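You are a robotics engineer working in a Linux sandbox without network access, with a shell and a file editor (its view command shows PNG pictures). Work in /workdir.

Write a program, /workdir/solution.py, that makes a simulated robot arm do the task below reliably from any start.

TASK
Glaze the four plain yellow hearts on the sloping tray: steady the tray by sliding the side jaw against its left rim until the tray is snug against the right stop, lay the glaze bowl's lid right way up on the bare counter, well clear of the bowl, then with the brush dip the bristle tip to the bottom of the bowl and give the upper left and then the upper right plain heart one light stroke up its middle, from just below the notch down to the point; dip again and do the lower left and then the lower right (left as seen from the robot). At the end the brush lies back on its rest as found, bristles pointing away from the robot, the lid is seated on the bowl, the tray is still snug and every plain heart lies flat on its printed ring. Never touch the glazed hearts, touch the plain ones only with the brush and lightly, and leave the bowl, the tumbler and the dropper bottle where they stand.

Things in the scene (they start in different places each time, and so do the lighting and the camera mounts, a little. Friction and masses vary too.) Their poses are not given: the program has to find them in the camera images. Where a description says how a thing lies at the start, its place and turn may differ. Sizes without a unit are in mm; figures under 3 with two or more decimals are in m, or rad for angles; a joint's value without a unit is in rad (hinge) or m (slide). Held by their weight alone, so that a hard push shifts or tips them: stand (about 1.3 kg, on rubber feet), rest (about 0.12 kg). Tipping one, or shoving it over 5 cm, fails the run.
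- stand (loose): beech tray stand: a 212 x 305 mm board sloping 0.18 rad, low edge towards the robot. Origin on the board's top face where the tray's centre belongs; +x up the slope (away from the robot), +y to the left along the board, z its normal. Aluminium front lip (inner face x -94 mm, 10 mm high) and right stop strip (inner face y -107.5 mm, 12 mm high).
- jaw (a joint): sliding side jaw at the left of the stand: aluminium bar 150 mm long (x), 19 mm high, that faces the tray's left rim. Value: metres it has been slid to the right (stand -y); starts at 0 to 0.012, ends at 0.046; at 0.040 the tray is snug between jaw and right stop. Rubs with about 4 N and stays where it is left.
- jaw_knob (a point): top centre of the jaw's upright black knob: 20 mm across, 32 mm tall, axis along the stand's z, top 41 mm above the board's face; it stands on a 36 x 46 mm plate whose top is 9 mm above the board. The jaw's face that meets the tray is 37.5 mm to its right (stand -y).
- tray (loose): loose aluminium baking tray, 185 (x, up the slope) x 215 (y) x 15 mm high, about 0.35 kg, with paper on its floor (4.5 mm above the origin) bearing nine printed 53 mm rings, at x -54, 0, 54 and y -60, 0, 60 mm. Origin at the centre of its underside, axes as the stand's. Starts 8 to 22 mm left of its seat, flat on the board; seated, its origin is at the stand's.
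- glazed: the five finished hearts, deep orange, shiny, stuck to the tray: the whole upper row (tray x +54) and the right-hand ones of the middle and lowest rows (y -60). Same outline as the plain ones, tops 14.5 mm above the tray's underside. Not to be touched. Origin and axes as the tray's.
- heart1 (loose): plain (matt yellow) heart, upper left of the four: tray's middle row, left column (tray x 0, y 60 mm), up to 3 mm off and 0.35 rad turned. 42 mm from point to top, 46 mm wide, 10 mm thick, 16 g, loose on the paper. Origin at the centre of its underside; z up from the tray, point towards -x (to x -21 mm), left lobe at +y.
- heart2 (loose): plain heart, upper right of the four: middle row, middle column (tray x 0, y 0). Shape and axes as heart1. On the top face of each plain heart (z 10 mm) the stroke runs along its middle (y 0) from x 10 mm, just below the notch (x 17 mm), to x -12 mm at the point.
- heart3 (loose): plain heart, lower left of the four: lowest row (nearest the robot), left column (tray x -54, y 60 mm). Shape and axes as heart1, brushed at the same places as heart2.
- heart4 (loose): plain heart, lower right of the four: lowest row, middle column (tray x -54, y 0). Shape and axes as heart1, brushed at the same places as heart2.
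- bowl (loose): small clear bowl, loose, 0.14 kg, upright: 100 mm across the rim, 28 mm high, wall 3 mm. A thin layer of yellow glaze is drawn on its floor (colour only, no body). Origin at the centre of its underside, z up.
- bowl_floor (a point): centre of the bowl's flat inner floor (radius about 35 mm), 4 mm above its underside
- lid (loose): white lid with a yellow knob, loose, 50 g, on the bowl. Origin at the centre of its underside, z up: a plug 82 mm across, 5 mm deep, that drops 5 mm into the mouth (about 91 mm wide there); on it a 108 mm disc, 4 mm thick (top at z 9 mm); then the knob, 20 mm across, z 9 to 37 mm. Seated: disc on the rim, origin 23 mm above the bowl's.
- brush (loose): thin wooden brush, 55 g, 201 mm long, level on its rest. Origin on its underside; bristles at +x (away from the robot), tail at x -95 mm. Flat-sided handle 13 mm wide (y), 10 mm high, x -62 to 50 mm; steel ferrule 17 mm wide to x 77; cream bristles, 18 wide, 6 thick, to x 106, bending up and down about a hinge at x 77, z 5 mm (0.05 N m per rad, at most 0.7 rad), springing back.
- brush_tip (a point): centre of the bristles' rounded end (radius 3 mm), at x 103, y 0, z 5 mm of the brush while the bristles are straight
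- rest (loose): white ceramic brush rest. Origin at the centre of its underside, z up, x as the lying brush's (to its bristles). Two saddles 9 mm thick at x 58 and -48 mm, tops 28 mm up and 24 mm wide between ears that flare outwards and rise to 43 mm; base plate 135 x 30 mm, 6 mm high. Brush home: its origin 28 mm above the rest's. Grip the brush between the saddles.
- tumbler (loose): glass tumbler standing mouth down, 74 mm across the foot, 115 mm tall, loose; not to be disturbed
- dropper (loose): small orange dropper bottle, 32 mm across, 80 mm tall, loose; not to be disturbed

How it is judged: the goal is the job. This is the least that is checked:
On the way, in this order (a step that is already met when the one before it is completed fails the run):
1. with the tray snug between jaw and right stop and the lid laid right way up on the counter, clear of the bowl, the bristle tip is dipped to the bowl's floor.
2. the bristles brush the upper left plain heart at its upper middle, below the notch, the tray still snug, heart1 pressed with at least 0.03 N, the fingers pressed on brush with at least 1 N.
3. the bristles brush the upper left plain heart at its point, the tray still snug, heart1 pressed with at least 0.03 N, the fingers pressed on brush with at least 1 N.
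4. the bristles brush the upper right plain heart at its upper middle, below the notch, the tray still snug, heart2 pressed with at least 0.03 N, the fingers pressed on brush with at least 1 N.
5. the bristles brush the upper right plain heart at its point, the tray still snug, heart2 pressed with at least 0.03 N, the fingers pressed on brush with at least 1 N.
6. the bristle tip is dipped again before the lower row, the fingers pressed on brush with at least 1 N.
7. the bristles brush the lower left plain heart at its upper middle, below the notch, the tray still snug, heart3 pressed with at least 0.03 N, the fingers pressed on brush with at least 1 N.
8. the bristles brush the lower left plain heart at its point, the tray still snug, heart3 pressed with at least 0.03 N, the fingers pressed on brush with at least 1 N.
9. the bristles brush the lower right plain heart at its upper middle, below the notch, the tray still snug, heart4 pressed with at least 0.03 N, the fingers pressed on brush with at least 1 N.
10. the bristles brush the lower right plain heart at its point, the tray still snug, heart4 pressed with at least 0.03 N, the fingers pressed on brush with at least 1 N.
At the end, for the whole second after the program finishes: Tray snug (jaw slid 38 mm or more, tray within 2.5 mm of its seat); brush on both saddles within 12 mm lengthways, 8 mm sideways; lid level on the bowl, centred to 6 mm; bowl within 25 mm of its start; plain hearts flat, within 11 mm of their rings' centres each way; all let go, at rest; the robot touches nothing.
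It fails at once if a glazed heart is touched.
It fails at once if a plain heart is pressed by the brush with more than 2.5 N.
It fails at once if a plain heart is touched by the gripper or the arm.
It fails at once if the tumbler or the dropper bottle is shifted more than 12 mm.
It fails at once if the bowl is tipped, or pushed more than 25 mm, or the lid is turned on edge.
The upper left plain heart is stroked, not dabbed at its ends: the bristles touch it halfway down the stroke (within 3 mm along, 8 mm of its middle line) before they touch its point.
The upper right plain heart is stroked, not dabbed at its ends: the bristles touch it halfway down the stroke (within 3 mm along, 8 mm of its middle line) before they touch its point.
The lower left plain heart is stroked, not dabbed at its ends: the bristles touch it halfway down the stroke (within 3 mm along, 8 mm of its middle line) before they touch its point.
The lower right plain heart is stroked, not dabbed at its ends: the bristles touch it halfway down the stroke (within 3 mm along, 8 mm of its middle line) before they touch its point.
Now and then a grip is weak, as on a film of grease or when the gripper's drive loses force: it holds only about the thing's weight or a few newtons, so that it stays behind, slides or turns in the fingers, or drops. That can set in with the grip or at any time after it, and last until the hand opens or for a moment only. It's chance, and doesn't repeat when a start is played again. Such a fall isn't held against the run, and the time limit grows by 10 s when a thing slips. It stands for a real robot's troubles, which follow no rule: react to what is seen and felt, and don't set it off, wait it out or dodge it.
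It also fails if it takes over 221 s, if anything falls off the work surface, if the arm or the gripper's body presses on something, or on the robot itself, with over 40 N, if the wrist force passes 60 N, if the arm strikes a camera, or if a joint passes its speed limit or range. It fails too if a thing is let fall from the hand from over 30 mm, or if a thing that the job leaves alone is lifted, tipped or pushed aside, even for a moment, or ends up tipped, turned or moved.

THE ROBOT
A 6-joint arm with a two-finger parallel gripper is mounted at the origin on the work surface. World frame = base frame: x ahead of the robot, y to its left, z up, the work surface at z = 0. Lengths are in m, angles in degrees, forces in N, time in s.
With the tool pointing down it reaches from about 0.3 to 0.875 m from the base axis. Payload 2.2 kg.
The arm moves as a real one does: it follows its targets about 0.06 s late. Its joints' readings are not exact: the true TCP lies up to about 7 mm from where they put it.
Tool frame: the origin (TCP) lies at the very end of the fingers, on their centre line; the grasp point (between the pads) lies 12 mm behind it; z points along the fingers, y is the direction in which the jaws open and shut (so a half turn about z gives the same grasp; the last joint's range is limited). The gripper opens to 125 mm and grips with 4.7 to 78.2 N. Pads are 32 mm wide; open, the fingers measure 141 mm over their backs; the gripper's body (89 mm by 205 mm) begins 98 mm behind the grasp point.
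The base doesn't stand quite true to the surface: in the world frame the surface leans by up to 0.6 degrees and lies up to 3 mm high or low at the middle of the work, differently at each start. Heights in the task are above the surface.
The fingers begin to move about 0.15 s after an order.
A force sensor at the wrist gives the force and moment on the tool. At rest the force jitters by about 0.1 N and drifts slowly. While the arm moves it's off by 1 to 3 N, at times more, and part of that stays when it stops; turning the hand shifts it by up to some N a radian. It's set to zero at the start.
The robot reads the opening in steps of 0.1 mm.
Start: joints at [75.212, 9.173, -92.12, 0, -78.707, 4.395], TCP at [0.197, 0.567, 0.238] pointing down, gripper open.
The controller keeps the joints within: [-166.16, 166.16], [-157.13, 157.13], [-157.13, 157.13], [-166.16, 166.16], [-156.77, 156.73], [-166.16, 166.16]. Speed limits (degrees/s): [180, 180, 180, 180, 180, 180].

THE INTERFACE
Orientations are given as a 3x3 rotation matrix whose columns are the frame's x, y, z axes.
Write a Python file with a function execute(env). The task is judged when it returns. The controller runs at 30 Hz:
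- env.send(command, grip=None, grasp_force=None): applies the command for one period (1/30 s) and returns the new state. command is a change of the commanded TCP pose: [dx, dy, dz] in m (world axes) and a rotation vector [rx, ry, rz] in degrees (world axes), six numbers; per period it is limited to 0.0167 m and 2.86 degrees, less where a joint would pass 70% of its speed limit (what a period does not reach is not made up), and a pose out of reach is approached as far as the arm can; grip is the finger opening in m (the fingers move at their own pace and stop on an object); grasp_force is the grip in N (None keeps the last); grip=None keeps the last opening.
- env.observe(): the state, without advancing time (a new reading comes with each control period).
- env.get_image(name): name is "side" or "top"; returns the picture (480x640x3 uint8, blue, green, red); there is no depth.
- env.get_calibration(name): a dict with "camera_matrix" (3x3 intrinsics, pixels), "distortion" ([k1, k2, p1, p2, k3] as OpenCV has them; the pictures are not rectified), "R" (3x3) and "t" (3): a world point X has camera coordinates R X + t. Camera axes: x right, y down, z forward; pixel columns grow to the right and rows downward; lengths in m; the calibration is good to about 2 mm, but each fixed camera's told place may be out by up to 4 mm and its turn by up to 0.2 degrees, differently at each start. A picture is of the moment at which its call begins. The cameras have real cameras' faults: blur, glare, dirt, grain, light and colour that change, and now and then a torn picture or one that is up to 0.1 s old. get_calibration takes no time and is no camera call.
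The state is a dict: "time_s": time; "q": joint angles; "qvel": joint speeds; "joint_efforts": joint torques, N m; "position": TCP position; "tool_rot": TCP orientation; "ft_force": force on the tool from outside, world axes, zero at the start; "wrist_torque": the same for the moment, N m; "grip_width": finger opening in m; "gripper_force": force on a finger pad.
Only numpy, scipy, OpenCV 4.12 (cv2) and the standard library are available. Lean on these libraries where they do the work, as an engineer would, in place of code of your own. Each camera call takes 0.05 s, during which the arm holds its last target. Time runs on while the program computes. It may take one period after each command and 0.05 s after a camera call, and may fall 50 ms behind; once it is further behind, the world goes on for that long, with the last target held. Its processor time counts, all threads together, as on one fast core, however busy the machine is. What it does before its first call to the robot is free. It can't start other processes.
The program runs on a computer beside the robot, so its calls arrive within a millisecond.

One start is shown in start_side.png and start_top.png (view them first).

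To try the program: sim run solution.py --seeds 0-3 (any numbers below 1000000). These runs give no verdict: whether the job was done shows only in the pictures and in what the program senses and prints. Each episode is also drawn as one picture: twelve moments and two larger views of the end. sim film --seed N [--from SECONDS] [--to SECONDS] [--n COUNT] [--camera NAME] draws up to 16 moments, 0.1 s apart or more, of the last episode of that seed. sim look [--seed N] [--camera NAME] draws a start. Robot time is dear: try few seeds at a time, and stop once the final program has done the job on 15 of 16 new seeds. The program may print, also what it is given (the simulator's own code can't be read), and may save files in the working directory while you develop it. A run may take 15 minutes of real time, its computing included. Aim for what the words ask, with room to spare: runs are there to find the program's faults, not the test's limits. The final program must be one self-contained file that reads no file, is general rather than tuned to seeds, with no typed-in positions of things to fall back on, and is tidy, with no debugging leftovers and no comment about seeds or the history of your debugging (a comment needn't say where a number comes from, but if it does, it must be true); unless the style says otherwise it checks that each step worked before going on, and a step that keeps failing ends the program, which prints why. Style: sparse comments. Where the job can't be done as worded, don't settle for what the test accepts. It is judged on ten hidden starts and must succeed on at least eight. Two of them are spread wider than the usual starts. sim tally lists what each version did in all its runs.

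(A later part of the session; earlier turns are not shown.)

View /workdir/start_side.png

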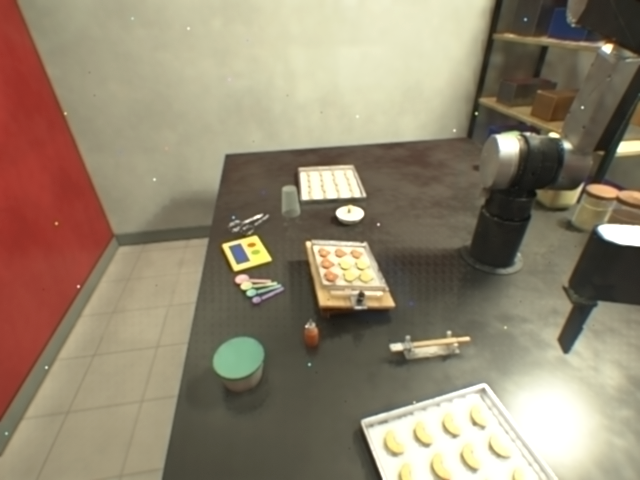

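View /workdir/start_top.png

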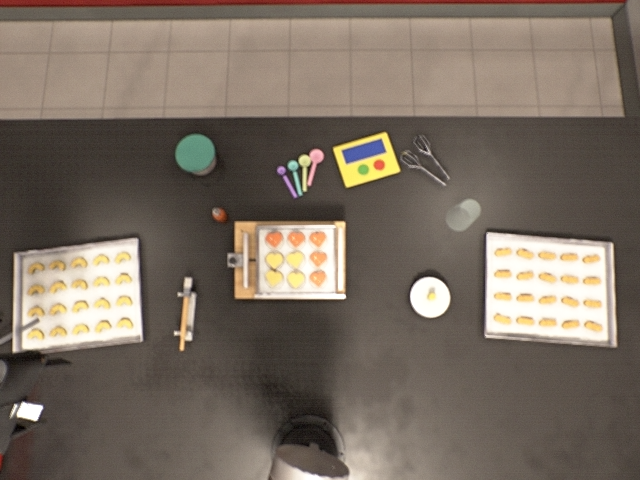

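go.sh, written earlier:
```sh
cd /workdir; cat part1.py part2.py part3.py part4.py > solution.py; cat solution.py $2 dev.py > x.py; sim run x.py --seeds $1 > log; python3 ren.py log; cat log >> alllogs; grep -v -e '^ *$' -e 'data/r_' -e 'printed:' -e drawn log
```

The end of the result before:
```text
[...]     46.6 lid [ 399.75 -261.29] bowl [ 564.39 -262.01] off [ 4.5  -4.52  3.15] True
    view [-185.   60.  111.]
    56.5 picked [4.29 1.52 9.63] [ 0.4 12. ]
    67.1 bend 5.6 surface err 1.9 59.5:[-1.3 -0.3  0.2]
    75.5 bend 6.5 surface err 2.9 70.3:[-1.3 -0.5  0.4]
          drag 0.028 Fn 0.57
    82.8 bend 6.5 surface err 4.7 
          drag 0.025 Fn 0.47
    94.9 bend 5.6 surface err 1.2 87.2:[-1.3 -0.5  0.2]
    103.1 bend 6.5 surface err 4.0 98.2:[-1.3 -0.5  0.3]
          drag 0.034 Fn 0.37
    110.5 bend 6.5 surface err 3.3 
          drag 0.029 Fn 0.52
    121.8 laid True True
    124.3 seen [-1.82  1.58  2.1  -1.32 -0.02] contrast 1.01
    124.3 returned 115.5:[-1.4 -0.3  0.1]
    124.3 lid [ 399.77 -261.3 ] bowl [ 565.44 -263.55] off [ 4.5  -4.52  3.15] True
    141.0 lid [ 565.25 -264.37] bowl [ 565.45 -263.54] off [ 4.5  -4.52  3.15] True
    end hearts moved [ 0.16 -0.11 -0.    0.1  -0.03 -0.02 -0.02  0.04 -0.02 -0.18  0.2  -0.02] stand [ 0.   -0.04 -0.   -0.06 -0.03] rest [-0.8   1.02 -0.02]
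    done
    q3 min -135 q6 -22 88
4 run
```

```bash
cd /workdir; cat > t18.py <<'E'
import pickle,numpy as np
np.set_printoptions(precision=2,suppress=True,linewidth=190)
for n in (14,18,37):
    L=pickle.load(open(f'data/run{n}.pkl','rb'))['L']
    k=next(i for i in range(1,len(L)) if L[i]['time_s']>38 and L[i]['gripper_force']<20 and L[i-1]['gripper_force']>20)
    print(n)
    for s in L[k-9:k+22]: print(round(s['time_s'],2),s['position']*1e3,s['ft_force'],s['wrist_torque'],round(s['grip_width']*1e3,1),round(s['gripper_force'],3))
E
python3 t18.py
```

```text
14
38.11 [ 607.99 -198.07   33.99] [ 0.08 -0.36 -0.08] [-0.05  0.01 -0.01] 38.1 0.0
38.14 [ 608.11 -197.78   34.02] [0.38 0.37 0.22] [ 0.01 -0.   -0.  ] 30.9 0.0
38.17 [ 608.18 -197.69   34.05] [0.35 0.55 0.07] [ 0.04 -0.03 -0.  ] 22.8 0.0
38.21 [ 608.16 -197.84   34.07] [ 0.48  0.69 -0.09] [ 0.05 -0.04  0.  ] 19.4 25.019
38.24 [ 608.08 -198.05   34.07] [ 0.1  -0.14  0.58] [ 0.01 -0.02  0.  ] 19.4 25.0
38.27 [ 608.08 -198.04   34.07] [ 0.02 -0.38  0.26] [-0.08 -0.03 -0.  ] 19.4 25.0
38.31 [ 608.11 -197.92   34.07] [0.02 0.02 0.36] [-0.06  0.02 -0.01] 19.4 25.0
38.34 [ 608.12 -197.88   34.07] [0.11 0.03 0.22] [-0.05  0.01  0.  ] 19.4 25.0
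38.38 [ 608.12 -197.9    34.07] [ 0.33  0.13 -0.51] [ 0.01 -0.02 -0.01] 19.4 25.0
38.41 [ 607.86 -197.89   34.2 ] [ 0.98 -0.29 -1.51] [-0.05 -0.12 -0.  ] 19.7 12.512
38.44 [ 606.87 -197.63   34.9 ] [ 0.72 -0.01 -2.3 ] [-0.02 -0.04  0.  ] 19.7 9.364
38.48 [ 605.67 -197.29   36.54] [-0.02  0.6  -2.53] [ 0.    0.03 -0.01] 19.8 8.723
38.51 [ 605.01 -197.08   39.24] [-0.53  0.77 -2.17] [0.02 0.1  0.01] 19.8 8.573
38.54 [ 605.23 -197.13   42.94] [-0.34  0.94 -2.24] [ 0.    0.05 -0.  ] 19.8 8.536
38.58 [ 606.06 -197.38   47.38] [-0.11  0.93 -1.55] [-0.02  0.01  0.  ] 19.8 8.527
38.61 [ 607.15 -197.68   52.13] [ 0.06  0.59 -0.76] [-0.02 -0.03 -0.  ] 19.8 8.525
38.64 [ 608.2  -197.93   56.74] [-0.04  0.33  0.3 ] [-0.04 -0.04  0.  ] 19.8 8.525
38.67 [ 608.99 -198.1    60.85] [ 0.44 -0.31  0.9 ] [-0.01 -0.03 -0.  ] 19.8 8.525
38.71 [ 609.5  -198.22   64.23] [ 1.12 -0.07  1.25] [-0.02 -0.04 -0.01] 19.8 8.525
38.74 [ 609.78 -198.31   66.71] [0.65 0.27 1.  ] [-0.01 -0.03 -0.  ] 19.8 8.524
38.77 [ 609.93 -198.37   68.18] [0.35 0.06 0.77] [-0.03 -0.01 -0.01] 19.8 8.525
38.81 [ 609.93 -198.36   68.57] [ 0.79 -0.2   0.51] [-0.04 -0.07  0.01] 19.8 8.525
38.84 [ 609.44 -198.21   68.19] [ 1.13  0.27 -0.14] [ 0.   -0.09 -0.01] 19.8 8.524
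38.88 [ 608.22 -198.13   67.58] [ 2.65  0.32 -0.51] [-0.   -0.19 -0.  ] 19.8 8.524
38.91 [ 605.79 -198.11   67.05] [ 0.95  0.74 -0.53] [ 0.01 -0.09 -0.  ] 19.8 8.525
38.94 [ 602.84 -198.26   66.54] [ 1.08  0.44 -0.7 ] [ 0.01 -0.07  0.  ] 19.8 8.524
38.98 [ 599.62 -198.53   66.08] [ 0.77 -0.16 -1.33] [ 0.01 -0.1  -0.02] 19.8 8.525
39.01 [ 595.97 -198.86   65.8 ] [ 1.   -0.4  -1.34] [-0.01 -0.08 -0.  ] 19.8 8.524
39.04 [ 591.92 -199.26   65.74] [ 0.75 -0.81 -1.45] [-0.01 -0.07 -0.  ] 19.8 8.524
39.08 [ 587.58 -199.75   65.83] [ 1.54 -0.66 -0.91] [ 0.   -0.07  0.  ] 19.8 8.525
39.11 [ 582.94 -200.29   65.99] [ 0.99 -0.38 -0.95] [-0.   -0.07 -0.01] 19.8 8.524
18
38.74 [ 498.06 -318.49   34.9 ] [ 0.39 -0.8  -0.19] [-0.07  0.03 -0.02] 43.0 0.0
38.77 [ 498.15 -318.36   34.9 ] [ 0.63 -0.63 -0.2 ] [-0.04  0.   -0.02] 38.1 0.0
38.81 [ 498.29 -318.19   34.93] [ 0.88 -0.16 -0.27] [-0.02 -0.04 -0.02] 30.9 0.0
38.84 [ 498.31 -318.23   34.96] [ 0.8  -0.13 -0.3 ] [-0.02 -0.01 -0.  ] 22.8 0.0
38.88 [ 498.24 -318.37   35.  ] [ 0.72 -0.23 -0.27] [ 0.02 -0.02 -0.04] 19.4 25.011
38.91 [ 498.22 -318.47   35.  ] [ 0.51 -0.68  0.14] [-0.08 -0.01 -0.02] 19.4 24.993
38.94 [ 498.27 -318.38   35.  ] [ 0.72 -0.61  0.12] [-0.05  0.   -0.02] 19.4 24.993
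38.98 [ 498.3 -318.3   35. ] [ 0.71 -0.31 -0.  ] [-0.04 -0.01 -0.03] 19.4 24.993
39.01 [ 498.3  -318.31   34.99] [ 0.76 -0.15  0.18] [ 0.03 -0.06 -0.04] 19.4 24.992
39.04 [ 498.27 -318.37   35.  ] [ 0.81 -0.44 -0.21] [-0.02 -0.03 -0.02] 19.4 18.698
39.08 [ 498.01 -318.23   35.17] [ 1.65 -0.82 -1.47] [-0.1  -0.1  -0.02] 19.7 10.635
39.11 [ 497.06 -317.7    35.91] [ 1.36 -0.42 -2.57] [-0.06 -0.01 -0.03] 19.7 9.285
39.14 [ 495.9  -317.07   37.55] [-0.11  0.61 -2.63] [-0.03  0.06 -0.02] 19.8 8.981
39.17 [ 495.31 -316.72   40.25] [-0.49  0.84 -2.2 ] [-0.01  0.08 -0.02] 19.8 8.908
39.21 [ 495.54 -316.84   43.95] [ 0.07  0.23 -2.21] [-0.02  0.06 -0.01] 19.8 8.891
39.24 [ 496.33 -317.28   48.37] [ 0.14  0.45 -1.2 ] [-0.05  0.03 -0.04] 19.8 8.887
39.27 [ 497.35 -317.84   53.06] [ 1.06 -0.82 -0.89] [-0.07 -0.02 -0.05] 19.8 8.885
39.31 [ 498.28 -318.34   57.58] [ 0.82 -0.67  0.31] [-0.07 -0.04 -0.03] 19.8 8.885
39.34 [ 498.97 -318.7    61.61] [ 0.84 -0.49  0.49] [-0.06 -0.03 -0.01] 19.8 8.885
39.38 [ 499.4  -318.93   64.93] [ 0.97 -0.94  0.87] [-0.05 -0.02 -0.02] 19.8 8.885
39.41 [ 499.66 -319.07   67.38] [ 0.85 -0.6   0.84] [-0.07  0.01 -0.02] 19.8 8.885
39.44 [ 499.82 -319.16   68.84] [ 0.84 -0.4   1.14] [-0.07  0.01 -0.02] 19.8 8.885
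39.48 [ 499.84 -319.16   69.26] [ 1.23 -0.44  0.56] [-0.08 -0.05 -0.02] 19.8 8.885
39.51 [ 499.39 -318.92   68.9 ] [ 1.61 -0.32 -0.51] [-0.03 -0.06 -0.03] 19.8 8.885
39.54 [ 498.28 -318.71   68.37] [ 2.57 -0.38 -0.92] [-0.05 -0.16 -0.02] 19.8 8.885
39.58 [ 496.14 -318.47   67.96] [ 1.77  0.04 -0.86] [-0.05 -0.11 -0.03] 19.8 8.885
39.61 [ 493.19 -318.2    67.58] [ 1.45 -0.18 -0.33] [-0.03 -0.07 -0.03] 19.8 8.885
39.64 [ 489.86 -318.     67.18] [ 1.36  0.37 -0.62] [-0.03 -0.06 -0.02] 19.8 8.885
39.67 [ 486.15 -317.88   66.87] [ 1.62  0.17 -1.1 ] [-0.04 -0.07 -0.03] 19.8 8.885
39.71 [ 482.06 -317.84   66.76] [ 1.72 -0.27 -0.75] [-0.02 -0.04 -0.03] 19.8 8.885
39.74 [ 477.66 -317.89   66.79] [ 1.87 -0.41 -0.48] [-0.04 -0.04 -0.02] 19.8 8.885
37
41.67 [ 395.08 -256.2    14.32] [ 0.69  0.2  -0.4 ] [-0.01 -0.01  0.01] 19.4 24.988
41.71 [ 395.08 -256.2    13.92] [ 0.59  0.21 -0.25] [-0.02 -0.    0.01] 19.4 24.988
41.74 [ 395.07 -256.2    13.52] [ 0.68  0.33 -0.33] [-0.02 -0.02  0.01] 19.4 24.988
41.77 [ 395.07 -256.2    13.12] [ 0.78  0.28 -0.48] [-0.03 -0.01 -0.  ] 19.4 24.988
41.81 [ 395.07 -256.2    12.72] [ 0.68  0.17 -0.29] [-0.02 -0.02  0.02] 19.4 24.987
41.84 [ 395.07 -256.19   12.31] [ 0.65  0.2  -0.41] [-0.02  0.    0.  ] 19.4 24.988
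41.88 [ 395.12 -256.23   12.13] [-0.15  0.83  1.87] [ 0.06  0.14 -0.01] 19.4 24.994
41.91 [ 395.31 -256.38   12.12] [-0.36  0.94  6.01] [0.19 0.22 0.01] 19.4 24.991
41.94 [ 395.34 -256.41   12.1 ] [-0.86  1.82  9.49] [0.35 0.36 0.  ] 19.4 24.991
41.98 [ 395.38 -256.45   12.09] [-0.65  1.56  8.94] [0.3  0.35 0.01] 19.6 19.989
42.01 [ 395.38 -256.45   12.1 ] [-0.59  1.16  7.25] [0.17 0.26 0.01] 19.6 19.992
42.04 [ 395.38 -256.44   12.1 ] [-0.49  1.04  6.74] [0.16 0.26 0.  ] 19.6 19.991
42.08 [ 395.38 -256.45   12.11] [-0.47  1.2   6.93] [0.2  0.28 0.01] 19.6 19.992
42.11 [ 395.58 -256.49   12.01] [0.55 0.33 1.15] [-0.03 -0.01 -0.01] 20.6 0.0
42.14 [ 395.29 -256.29   11.6 ] [ 0.81 -0.09  0.32] [-0.04 -0.06  0.01] 25.5 0.0
42.17 [ 394.7  -256.03   11.31] [ 0.05  0.27 -0.41] [-0.01  0.03  0.02] 32.6 0.0
42.21 [ 394.64 -256.     11.34] [-0.14  0.55  0.08] [0.02 0.07 0.02] 39.2 0.0
42.24 [ 395.1  -256.19   11.5 ] [ 1.34  0.17 -0.03] [-0.04 -0.07  0.01] 42.6 0.0
42.27 [ 395.18 -256.26   11.62] [1.   0.32 0.53] [-0.03 -0.04  0.01] 44.3 0.0
42.31 [ 395.03 -256.24   11.54] [0.74 0.07 0.17] [-0.04 -0.04 -0.  ] 45.1 0.0
42.34 [ 394.81 -256.06   11.37] [ 0.63  0.38 -0.04] [-0.02  0.01  0.03] 45.6 0.0
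42.38 [ 394.74 -256.01   11.32] [ 0.55  0.4  -0.14] [0.01 0.   0.02] 45.8 0.0
42.41 [ 394.87 -256.11   11.43] [0.55 0.11 0.15] [-0.01 -0.02  0.01] 45.9 0.0
42.44 [ 395.09 -256.24   11.57] [0.88 0.02 0.23] [-0.04 -0.03  0.01] 46.0 0.0
42.48 [ 395.12 -256.23   11.64] [0.75 0.22 0.34] [-0.02 -0.04  0.03] 46.0 0.0
42.51 [ 395.02 -256.17   11.63] [0.62 0.44 0.1 ] [-0.02 -0.01  0.01] 46.0 0.0
42.54 [ 394.98 -256.15   11.62] [ 0.53  0.43 -0.08] [-0.03 -0.01  0.02] 46.0 0.0
42.58 [ 395.04 -256.2    11.68] [ 0.59  0.23 -0.1 ] [-0.01 -0.    0.02] 46.0 0.0
42.61 [ 395.04 -256.2    11.85] [ 1.17 -0.02 -0.33] [-0.05 -0.08  0.01] 46.0 0.0
42.64 [ 394.46 -255.92   12.37] [ 1.14 -0.01 -0.71] [-0.05 -0.09  0.01] 46.0 0.0
42.67 [ 393.23 -255.3    13.65] [ 0.6   0.13 -1.54] [-0.03 -0.05  0.02] 46.0 0.0
```

```bash
cd /workdir && cat part3.py part4.py
```

```bash
cd /workdir && cat part1.py part2.py | head -c 29000; 
```

```bash
cd /workdir && cat go.sh dev.py pl.py t18.py; sim tally | tail -30; wc part*.py
```

```text


# ---------------------------------------------------------------- motion

def tool_down(frame):
    """The tool pose that points along a frame's -z and shares its x."""
    return frame @ np.diag([1.0, -1.0, -1.0, 1.0])


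def elbow_room(tool):
    """Distance from shoulder to wrist; the elbow folds to its limit at about 270."""
    return norm(apply(tool, (0, 0, -422)) - (0, 0, 348))


class Arm:
    """Cartesian moves in the camera's frame; offset is the true position less the reading."""
    RATE = 30

    def __init__(self, env):
        self.env = env
        self.state = env.observe()
        self.offset = np.zeros(3)
        self.opening, self.force = 125.0, 20.0
        self.held_width = None
        self.target = self.pose

    @property
    def pose(self):
        T = np.eye(4)
        T[:3, :3], T[:3, 3] = self.state["tool_rot"], 1000 * np.array(self.state["position"]) + self.offset
        return T

    @property
    def width(self):
        return 1000 * self.state["grip_width"]

    @property
    def wrench(self):
        return np.r_[self.state["ft_force"], self.state["wrist_torque"]]

    def set_offset(self, offset):
        self.target = shifted(self.target, offset - self.offset)
        self.offset = offset

    def step(self, T):
        turn = Rotation.from_matrix(T[:3, :3] @ self.target[:3, :3].T).as_rotvec(degrees=True)
        self.state = self.env.send(np.r_[(T[:3, 3] - self.target[:3, 3]) / 1000, turn],
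                                   grip=self.opening / 1000, grasp_force=self.force)
        self.target = T
        if self.held_width and self.width < 0.5 * self.held_width:
            self.held_width = None
            raise Slipped("it slid out of the fingers")

    def wait(self, seconds):
        """Hold still and return the mean wrench."""
        readings = []
        for _ in range(round(seconds * self.RATE)):
            self.step(self.target)
            readings.append(self.wrench)
        return np.mean(readings, 0)

    def move(self, goal, speed=420.0):
        """A smooth straight move; returns the wrenches felt on the way."""
        start = self.target
        shift = goal[:3, 3] - start[:3, 3]
        turn = Rotation.from_matrix(goal[:3, :3] @ start[:3, :3].T).as_rotvec()
        length, angle = norm(shift), norm(turn)
        seconds = max(1.5 * length / speed, np.sqrt(6 * length / 1200), 1.5 * angle / 1.2, np.sqrt(6 * angle / 5))
        n = int(seconds * self.RATE) + 1
        readings = [self.wrench]
        for u in np.arange(1, n + 1) / n:
            u = u * u * (3 - 2 * u)
            T = shifted(start, u * shift)
            T[:3, :3] = Rotation.from_rotvec(u * turn).as_matrix() @ start[:3, :3]
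            self.step(T)
            readings.append(self.wrench)
            if norm(self.wrench[:3]) > norm(readings[0][:3]) + 15:
                self.move(self.pose)
                raise Failed("the hand ran into something")
        return np.array(readings)

    def shift(self, offset, speed=420.0):
        return self.move(shifted(self.target, offset), speed)

    def reach(self, goal):
        """Move through free space and take out what error remains."""
        self.move(goal)
        for _ in range(3):
            self.wait(0.3)
            error = inv(goal) @ self.pose
            if norm(error[:3, 3]) < 1.2 and Rotation.from_matrix(error[:3, :3]).magnitude() < 0.007:
                return
            self.target = self.pose
            self.move(goal)
        if norm(error[:3, 3]) > 4:
            raise Failed(f"the arm cannot reach {goal[:3, 3].round()}")

    def rise(self, height):
        if self.target[2, 3] < height - 3:
            self.shift(UP * (height - self.target[2, 3]))

    def travel(self, goal, height, via=()):
        """Rise to a safe height, cross over and come down to the goal."""
        self.rise(height)
        for waypoint in via:
            self.move(waypoint)
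        if goal[2, 3] < height - 3:
            self.move(shifted(goal, UP * (height - goal[2, 3])))
        self.reach(goal)

    def probe(self, direction, distance, limit=1.5, speed=10.0):
        """Creep along a direction until something resists; the pose there, or None.

        Empty fingers feel a touch on their pads well before the wrist does.
        """
        self.wait(0.1)
        zero = self.wait(0.17)
        empty = self.state["gripper_force"] < 0.002
        start, before = self.target, 0.0
        for s in np.arange(0, distance, speed / self.RATE):
            self.step(shifted(start, s * direction))
            push = (zero - self.wrench)[:3] @ direction
            if min(push, before) > limit or push > limit + 2 or (empty and self.state["gripper_force"] > 0.002):
                contact = self.pose
                self.step(shifted(self.target, -0.1 * speed * direction))
                return contact
            before = push
        return None

    def touch(self, direction, distance, what, **options):
        contact = self.probe(direction, distance, **options)
        if contact is None:
            raise Failed(f"{what} is not where it was seen")
        return contact

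    def bend_bristles(self, direction, distance, stiffness, force):
        """Creep until the bristles press with about the given force; how far they are then bent, or None."""
        start, travel, push = self.target, [], []
        for s in np.r_[np.zeros(10), np.arange(0, distance, 7.0 / self.RATE)]:
            self.step(shifted(start, s * direction))
            travel.append(self.pose[:3, 3] @ direction)
            push.append(-self.wrench[:3] @ direction)
            if len(push) < 16:
                continue
            # The force is noisy, so fit the whole record with a flat line that turns into the bristles' ramp.
            depths = np.arange(0, np.clip(travel[-1] - travel[0], 0.1, 10), 0.2)
            excess = push - stiffness * np.maximum(np.array(travel) - travel[-1] + depths[:, None], 0)
            depth = depths[np.argmin(excess.var(1))]
            rise = np.mean(push[-3:]) - np.mean(push[:10])
            if (depth * stiffness > force and rise > 0.6 * force) or rise > 1.2:
                return depth + self.target[:3, 3] @ direction - travel[-1]
        return None

    def fingers(self, opening, force=20.0, wait=True):
        self.opening, self.force, self.held_width = opening, force, None
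        if wait:
            self.wait(0.3)
            for _ in range(40):
                before = self.width
                self.wait(0.1)
                if abs(self.width - before) < 0.15:
                    break

    def centre_on(self, size, what):
        """Feel for the thing between the open fingers and correct the offset by what was missed."""
        goal = self.target
        across, play = goal[:3, 1], (self.width - size) / 2
        contact = self.touch(across, 2 * play, what, speed=9.0)
        self.set_offset(self.offset - (local(goal, contact)[1] - play) * across)
        self.move(shifted(goal, 0.4 * across))

    def grasp(self, size, force, what):
        self.fingers(0, force)
        if abs(self.width - size) > 0.3 * size:
            self.fingers(size + 24)
            raise Failed(f"the fingers did not close on {what}")
        self.held_width = size


# ---------------------------------------------------------------- the job

class Job:
    PARK = tool_down(pose(190, 520, 220, 1.0))
    CLEAR = 165.0
    STROKE_ANGLE = 0.7
    STROKE_DEPTH = 6.5
    DIP_PITCH = 0.78

    def __init__(self, env):
        self.top, self.side = Camera(env, "top"), Camera(env, "side")
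        self.arm = Arm(env)
        self.offsets = {}
        self.bearing = 24.0
        self.lid_settled = False
        self.brush_is_home, self.fallen = True, False
        self.gripped = self.hold = None  # the brush in the tool's frame: as gripped, as last seen
        self.surface = None  # how much higher than expected the last heart was felt
        self.doubts, self.regrip = 0, False

    def run(self):
        self.attempt("finding the things", self.survey)
        self.attempt("steadying the tray", self.steady_tray)
        self.attempt("opening the bowl", self.open_bowl)
        for row in ((0, 1), (2, 3)):
            self.attempt("dipping", self.dip)
            for i in row:
                self.attempt(f"stroking heart {i + 1}", self.stroke, i)
        self.attempt("putting the brush back", self.return_brush)
        self.attempt("closing the bowl", self.close_bowl)
        self.check_tray()

    def attempt(self, name, step, *args):
        for _ in range(5):
            try:
                return step(*args)
            except Failed as trouble:
                print(f"{self.arm.state['time_s']:.1f} s, {name}: {trouble}")
                self.doubts += isinstance(trouble, Slipped)
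                self.surface = None
        raise GaveUp(f"{name} keeps failing")

    def at(self, station):
        """Use the arm's offset as felt at a station, or failing that at the stand."""
        self.arm.set_offset(self.offsets.get(station, self.offsets["stand"]))

    def go(self, goal):
        """Travel with empty fingers, keeping away from the arm's own base."""
        a, b = self.arm.target[:2, 3], goal[:2, 3]
        nearest = a + (b - a) * np.clip(-a @ (b - a) / max((b - a) @ (b - a), 1), 0, 1)
        via = []
        if norm(nearest) < min(310, norm(a) - 5, norm(b) - 5):
            via = [tool_down(pose(*(360 * nearest / norm(nearest)), self.CLEAR))]
        self.arm.travel(goal, self.CLEAR, via)

    def look(self):
        """Take the arm out of the way and take both pictures."""
        if norm(local(self.PARK, self.arm.target)) > 80:
            self.go(self.PARK)
        self.top.shoot(8)
        self.side.shoot(5)

    def survey(self):
        self.look()
        self.stand = find_stand(self.top)
        reach = Plan.distance((0, 0))
        clear = (Plan.distance(self.stand) > 150) & (reach > 250) & (reach < 830)
        self.lid = self.bowl = find_lid(self.top, self.side, LID_SEAT, clear)
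        self.rest = find_rest(self.top, self.side, clear)
        self.home = pose(*self.rest[:2], BRUSH_HOME, self.rest[2])
        self.contrast = end_contrast(self.top, self.home)
        self.side.t[:2] += side_shift(self.side, resting_model(*self.rest))
        clear = (Plan.distance(self.bowl) > 165) & (Plan.distance(self.stand) > 235) & (Plan.distance(self.rest) > 200)
        self.lid_place = bare_counter(self.top, 80, clear, self.bowl - (165, 0))
        self.lid_yaw = np.arctan2(self.bowl[1], self.bowl[0])

    # ---- the tray

    def steady_tray(self):
        arm = self.arm
        stand = stand_pose(*self.stand[:3])
        _, left, normal = stand[:3, :3].T
        knob = stand @ pose(0, KNOB_Y - self.stand[4])
        arm.fingers(0, 40, wait=False)
        self.go(tool_down(knob @ pose(z=57)))
        height = local(knob, arm.touch(-normal, 32, "the jaw's knob"))[2]
        arm.set_offset(arm.offset + (41 - height) * normal)
        for waypoint in ((0, 0, 49), (0, 35, 49), (0, 35, 14)):
            arm.move(tool_down(knob @ pose(*waypoint)))
        arm.wait(0.2)
        zero = arm.wait(0.2)
        arm.touch(-left, 34, "the jaw's knob")
        arm.shift(left)
        arm.touch(-normal, 10, "the jaw's plate")
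        stopped = self.push_jaw(left, zero)
        felt = self.feel_knob(stand)

        self.look()
        self.stand = fit_stand(self.top, (*self.stand[:3], 0, JAW_SNUG))
        gap, jaw = self.stand[3:]
        if gap > (7 if stopped else 3) or jaw + gap < JAW_SNUG - 5:
            self.stand = fit_stand(self.top, self.stand)
            self.bearing = 34.0
            raise Failed(f"the tray is not snug (gap {gap:.1f} mm, jaw at {jaw:.1f} mm)")
        self.tray = stand_pose(*self.stand[:3])
        self.hearts = fit_hearts(self.top, self.tray, RINGS)
        inside = [("", apply(self.tray, prism(rect(-80, 80, -86, 88), HEART_TOP)))]
        self.side.t[0] += side_shift(self.side, placed(self.tray, tray_model(self.hearts)),
                                     focus=lambda *_: inside, margin=1, by_warmth=True)[0]
        self.offsets["stand"] = arm.offset + apply(self.tray, (0, KNOB_Y - JAW_SNUG, 41)) - felt

    def push_jaw(self, left, zero):
        """Slide the jaw until it stops, bearing down on it: unloaded, the stand slides as easily as the jaw."""
        arm = self.arm
        ahead = np.cross(left, UP)

        def bear(advance):
            force = (arm.wrench - zero)[:3]
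            give = UP * np.clip(0.025 * (force[2] - self.bearing), -0.3, 0.3) + ahead * 0.025 * (force @ ahead)
            arm.step(shifted(arm.target, give - advance * left))
            return force @ left

        for _ in range(24):
            bear(0)
        start = arm.pose[:3, 3] @ left
        for _ in range(180):
            stopped = bear(1 / 3) > 8.0
            if stopped or start - arm.pose[:3, 3] @ left > JAW_SNUG + 5:
                break
        # The loaded arm is sprung: bringing its target to where it is unloads it without a jerk.
        for _ in range(2):
            arm.move(shifted(arm.pose, -1.5 * left), speed=14.0)
            arm.wait(0.1)
        return stopped

    def feel_knob(self, stand):
        """Top centre of the knob, felt from its left and from its front."""
        arm = self.arm
        x, y, z = stand[:3, :3].T
        arm.shift(3 * z + 2 * y, speed=20.0)
        arm.shift(12 * z + 4 * y)
        left = local(stand, arm.touch(-y, 14, "the jaw's knob", speed=7.0))[1] - 18
        for waypoint in ((0, left + 24, 26), (-43, left + 24, 26), (-43, left, 26)):
            arm.move(tool_down(stand @ pose(*waypoint)))
        front = local(stand, arm.touch(x, 34, "the jaw's knob"))[0] + 26
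        arm.shift(-8 * x)
        return apply(stand, (front, left, 41))

    def check_tray(self):
        hearts = fit_hearts(self.top, self.tray, self.hearts)
        if fit_stand(self.top, self.stand)[3] - self.stand[3] > 2.5:
            raise GaveUp("the tray is no longer snug")
        if np.abs(hearts - RINGS)[:, :2].max() > 10:
            raise GaveUp("a plain heart has left its ring")

    # ---- the lid

    def lid_distance(self):
        return norm(self.lid - self.bowl)

    def lid_height(self):
        """The lid may lie on the bowl, lean on it or lie on the counter."""
        return float(np.interp(self.lid_distance(), (50, 105), (LID_SEAT, 0)))

    def see_lid(self):
        self.look()
        near = np.minimum(Plan.distance(self.bowl), Plan.distance(self.lid_place)) < 170
        self.lid = find_lid(self.top, self.side, LID_SEAT / 2, near)
        self.lid = find_lid(self.top, self.side, self.lid_height(), near)

    def pick_lid(self):
        """Grip the knob, finding it by touch the first time or if it is askew; returns the TCP's height on the lid."""
        arm = self.arm
        lid = pose(*self.lid, self.lid_height(), self.lid_yaw)
        askew = 7 < self.lid_distance() < 110
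        unsure = askew or "bowl" not in self.offsets
        self.at("bowl")
        arm.fingers(0 if unsure else 44, wait=False)
        self.go(tool_down(lid @ pose(z=60 if askew else 48)))
        if unsure:
            error = 37 - local(lid, arm.touch(-UP, 46 if askew else 24, "the lid's knob"))[2]
            arm.set_offset(arm.offset + error * UP)
            arm.move(tool_down(lid @ pose(z=43)))
            arm.fingers(44)
        grip = 20 if askew else 14
        arm.move(tool_down(lid @ pose(z=grip)), speed=80.0)
        if unsure:
            arm.centre_on(20, "the lid's knob")
            self.offsets.setdefault("bowl", arm.offset)
        arm.grasp(20, 25, "the lid's knob")
        return grip

    def move_lid(self, place, height):
        """Carry the lid low to a place and, whatever happens on the way, look where it has ended up."""
        arm = self.arm
        self.lid_settled = False
        try:
            grip = self.pick_lid()
            arm.shift(UP * (LID_SEAT + 32 - self.lid_height()), speed=120.0)
            self.at("bowl")
            arm.move(tool_down(pose(*place, LID_SEAT + 32 + grip, self.lid_yaw)), speed=200.0)
            arm.reach(tool_down(pose(*place, height + grip + 18, self.lid_yaw)))
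            contact = arm.touch(-UP, 34, "the lid's place", speed=12.0)
            self.lid_settled = contact[2, 3] - grip - height < 2
        finally:
            arm.fingers(46)
            self.see_lid()

    def open_bowl(self):
        if self.lid_distance() < 140:
            self.move_lid(self.lid_place, 0)
        if self.lid_distance() < 140:
            raise Failed("the lid is not clear of the bowl")
        self.bowl = fit_bowl(self.top, self.bowl)
        for camera in (self.top, self.side):
            camera.backdrop = camera.image
        self.view = self.best_view()

    def close_bowl(self):
        def seated():
            return self.lid_distance() < (5 if self.lid_settled else 3)

        self.see_lid()
        if 12 < self.lid_distance() < 110:
            self.move_lid(self.lid_place, 0)
        if self.lid_distance() > 110:
            self.bowl = fit_bowl(self.top, self.bowl)
        if not seated():
            self.move_lid(self.bowl, LID_SEAT)
        if not seated():
            raise Failed(f"the lid is {self.lid_distance():.1f} mm off the bowl's centre")

    # ---- holding the brush

    def tool_for(self, brush):
        return brush @ inv(self.hold)

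    def tool_for_tip(self, tip):
        return self.tool_for(tip @ pose(*-np.array(TIP)))

    def in_front(self, across):
        """A tool pose over the bare counter between the arm's base and the stand."""
        return tool_down(pose(max(self.tray[0, 3] - 185, 310), self.tray[1, 3] + across, self.CLEAR))

    def best_view(self):
        """The place in front of the stand where the side camera sees the darkest, plainest ground behind the brush."""
        def cost(across):
            tool = self.in_front(across)
            around = np.mgrid[-110:111:5, 0:1, -30:31:5].reshape(3, -1).T
            uv = self.side.project(apply(pose(*tool[:3, 3], 0, 0.5), around)).astype(np.float32)
            ground = cv2.remap(self.side.backdrop, uv[None], None, cv2.INTER_LINEAR)
            return ground.mean() + 1.5 * ground.std(1).mean() + 0.15 * abs(across - 60)

        return self.in_front(min(range(-60, 201, 20), key=cost))

    def carry(self, goal):
        """Carry the brush; to and from the bowl's side the way leads round the stand, not over the hearts."""
        here, there = (local(self.tray, T)[1] < -125 for T in (self.arm.target, goal))
        self.arm.travel(goal, self.CLEAR, [self.in_front(-150)] if here != there else [])

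    def pick_brush(self, brush, tilt, depth, feel):
        """Grip the handle with the TCP the given depth past its axis; if asked, first find it by touch."""
        arm = self.arm
        normal = brush[:3, 2]
        grip = tool_down(pose(GRIP_X, 0, 5, 0, -tilt) @ pose(z=-depth))
        feeler = brush @ tool_down(pose(GRIP_X, 0, 10, 0, -tilt) @ pose(16 if tilt else 0))
        if feel:
            arm.fingers(0, wait=False)
            self.go(shifted(feeler, 13 * normal))
            error = (feeler - arm.touch(-normal, 28, "the brush"))[:3, 3] @ normal
            arm.set_offset(arm.offset + error * normal)
            arm.shift(6 * normal)
            arm.fingers(38)
        elif norm(local(brush @ grip, arm.target)) > 40:
            arm.fingers(38, wait=False)
            self.go(shifted(feeler, 13 * normal))
        arm.move(brush @ grip, speed=60.0)
        if feel:
            arm.centre_on(13, "the brush")
        arm.grasp(13, 45, "the brush")
        self.hold = self.gripped = inv(grip)
        self.doubts, self.regrip, self.brush_is_home, self.surface = 0, False, False, None

    def grip_is_weak(self):
        return self.arm.state["gripper_force"] < 0.4 * self.arm.force

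    def see_hold(self):
        """Show the side camera the brush, slanted as for a stroke; True if it has slipped badly."""
        arm = self.arm
        view = self.view.copy()
        view[:3, :3] = (pose(pitch=self.STROKE_ANGLE - SLOPE) @ inv(self.gripped))[:3, :3]
        self.at("stand")
        self.carry(view)
        self.side.shoot(5)
        slip = see_held_brush(self.side, arm.pose, arm.pose @ self.gripped)
        self.hold = self.gripped @ about_grip(*slip)
        return (np.abs(slip) > (13, 16, 0.16)).any()

    def check_hold(self):
        if self.see_hold() or self.grip_is_weak() or self.doubts > 1:
            self.regrip = True
            raise Slipped("the brush needs a new grip")

    def lay_on_rest(self):
        """Put the held brush on its rest; False if it sits too badly in the fingers for that."""
        arm = self.arm
        slip = inv(self.gripped) @ self.hold
        if abs(pitch_of(slip)) < 0.1 and abs(slip[0, 3]) < 7:
            self.hold = self.gripped
        tool = self.tool_for(self.home)
        tilt = np.arcsin(tool[:3, 2] @ self.home[:3, 0])
        if not (elbow_room(tool) > 295 and -0.5 < tilt < 0.8 and -14 < local(self.home, tool)[0] < 34):
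            return False
        self.at("rest")
        if norm(local(tool, arm.target)) > 70:
            self.carry(shifted(tool, 45 * UP))
        arm.reach(shifted(tool, 16 * UP))
        contact = arm.touch(-UP, 32, "the rest", limit=1.0)
        self.brush_is_home = not self.fallen and abs(local(self.home, contact @ self.hold)[2]) < 3
        arm.fingers(38)
        return True

    def lay_on_counter(self):
        """Lower a badly held brush on to bare counter with a light grip, so that it pivots flat."""
        arm = self.arm
        clear = (Plan.distance(self.stand) > 250) & (Plan.distance(self.rest) > 150) & (Plan.distance(self.lid) > 170)
        place = bare_counter(self.top, 115, clear, self.view[:2, 3])
        level = pose(*place, 0, np.arctan2(place[1], place[0]))
        tilts = [t for t in np.arange(-0.4, 0.45, 0.05) if elbow_room(tool_down(level @ pose(pitch=-t))) > 320]
        tilt = min(tilts, key=lambda t: abs(pitch_of(tool_down(pose(pitch=-t)) @ self.hold)))
        tool = tool_down(level @ pose(pitch=-tilt))
        lowest = min(apply(tool @ self.hold, [(-95, 0, 0), (106, 0, 0)])[:, 2].min(), -8)
        self.carry(shifted(tool, (14 - lowest) * UP))
        arm.force = 5.0
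        arm.probe(-UP, 24 - lowest, limit=5.0, speed=15.0)
        arm.fingers(38)

    def see_stray_brush(self):
        """Look for the brush: its pose, or None if it lies properly on its rest."""
        self.look()
        yaw = self.rest[2]

        def lying(x, y, along, across, turn):
            return pose(x, y, BRUSH_HOME, yaw) @ pose(along, across, 0, turn)

        def model(x, y, *shift):
            return placed(pose(x, y, 0, yaw), REST) + placed(lying(x, y, *shift), BRUSH)

        seen = fit([self.top], model, (*self.rest[:2], 0, 0, 0), (1, 1, 1, 1, 0.01), rounds=4)
        if 4 < norm(seen[:2] - self.rest[:2]) < 20:
            self.rest[:2] = self.home[:2, 3] = seen[:2]
        self.brush_is_home = False
        if end_contrast(self.top, lying(*seen)) < 0.4 * self.contrast:
            return find_fallen_brush(self.top, self.side, self.home)
        if (np.abs(seen[2:]) > (9, 7, 0.1)).any():
            return lying(*seen)
        if self.fallen:
            self.see_what_moved()
        self.brush_is_home, self.fallen = True, False
        return None

    def see_what_moved(self):
        """A falling brush may have knocked the hearts, the lid or the bowl."""
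        self.hearts = fit_hearts(self.top, self.tray, self.hearts)
        self.bowl = fit_bowl(self.top, self.bowl)
        self.see_lid()

    def bring_brush_home(self):
        """Get the brush on to its rest from wherever it is, in the hand or fallen."""
        for _ in range(3):
            if self.arm.held_width and not self.lay_on_rest():
                self.lay_on_counter()
            stray = None if self.brush_is_home else self.see_stray_brush()
            if stray is None:
                return
            self.fallen = True
            print(f"fetching the brush from {stray[:3, 3].round()}")
            self.at("bowl" if norm(stray[:2, 3] - self.bowl) < 150 else "stand")
            self.pick_brush(stray, 0.0, 3.3, feel=True)
            self.regrip = True
            self.arm.shift(30 * UP, speed=80.0)
        raise Failed("the brush will not stay on its rest")

    def take_brush(self):
        """Have the brush firmly in hand; a grip that has slipped is renewed on the rest."""
        if self.arm.held_width and not self.regrip:
            return
        self.bring_brush_home()
        tilt = next((t for t in np.arange(0.4, 0.1, -0.04)
                     if elbow_room(self.home @ tool_down(pose(GRIP_X, 0, -6, 0, -t))) > 320), 0.1)
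        self.at("rest")
        self.pick_brush(self.home, tilt, 12, feel="rest" not in self.offsets)
        self.offsets["rest"] = self.arm.offset
        self.arm.shift(40 * UP, speed=100.0)
        if self.grip_is_weak():
            self.regrip = True
            raise Slipped("the grip has gone weak")

    def return_brush(self):
        if self.arm.held_width:
            self.see_hold()
        self.bring_brush_home()
        if norm(local(self.PARK, self.arm.target)) > 80 and self.see_stray_brush() is not None:
            raise Failed("the brush does not lie on its rest")

    # ---- glazing

    def dip(self):
        arm = self.arm
        self.take_brush()
        self.check_hold()
        floor = pose(*self.bowl, 7, self.lid_yaw / 2, self.DIP_PITCH)
        self.at("bowl")
        self.surface = None
        self.carry(self.tool_for_tip(shifted(floor, 40 * UP)))
        blocked = arm.probe(-UP, 27, speed=30.0) is not None
        arm.wait(0.3)
        depth = None if blocked else arm.bend_bristles(-UP, 29, 0.14, 0.65)
        height = apply(arm.target @ self.hold, TIP)[2] + (depth or 0) - floor[2, 3]
        arm.wait(0.3)
        arm.rise(self.CLEAR)
        if depth is None or abs(height) > 11:
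            raise Slipped("the bristles did not meet the bowl's floor")

    def stroke(self, i):
        arm = self.arm
        self.take_brush()
        x, y, turn = self.hearts[i]
        face = self.tray @ pose(x, y, HEART_TOP, np.clip(turn, -0.35, 0.35))
        along, across, normal = face[:3, :3].T

        def above(height):
            return self.tool_for_tip(face @ pose(8, 0, 3 + height, 0, self.STROKE_ANGLE))

        if self.surface is None:
            self.check_hold()
            self.carry(above(28))
        else:
            arm.reach(above(28))
        self.side.shoot(3)
        turned = abs(likeliest_slip(self.side, arm.pose, arm.pose @ self.hold, 1.3)[2]) > 0.12
        # A glance against the tray can mislead, so it counts only once for each grip.
        if self.grip_is_weak() or (turned and not self.doubts):
            raise Slipped("the grip on the brush is in doubt")

        arm.move(above(12), speed=80.0)
        arm.wait(0.25)
        free = arm.wait(0.2)
        depth = arm.bend_bristles(-normal, 29, 0.105, 0.6)
        surface = apply(inv(face) @ arm.target @ self.hold, TIP)[2] - 3 + (depth or 0)
        if depth is None or abs(surface - (self.surface or 0)) > (10.5 if self.surface is None else 4.5):
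            arm.shift(40 * normal, speed=100.0)
            raise Slipped("the bristles did not meet the heart where they should")
        self.surface = surface
        arm.shift((depth - self.STROKE_DEPTH) * normal, speed=20.0)
        arm.wait(0.1)
        # Bent, the bristles reach 4 mm further: their tip runs from x 12 to -16 on the heart.
        felt = arm.shift(-28 * along - normal, speed=28.0)
        arm.wait(0.15)
        arm.shift(34 * normal, speed=80.0)
        arm.wait(0.3)
        load = felt[len(felt) * 3 // 5:].mean(0) - (free + arm.wait(0.3)) / 2
        if load[:3] @ normal + 10 * abs(load[3:] @ across) < 0.2:
            raise Slipped("the bristles were not felt on the heart")


def execute(env):
    try:
        Job(env).run()
    except GaveUp as reason:
        print(f"stopped: {reason}")
    else:
        print("done")
```

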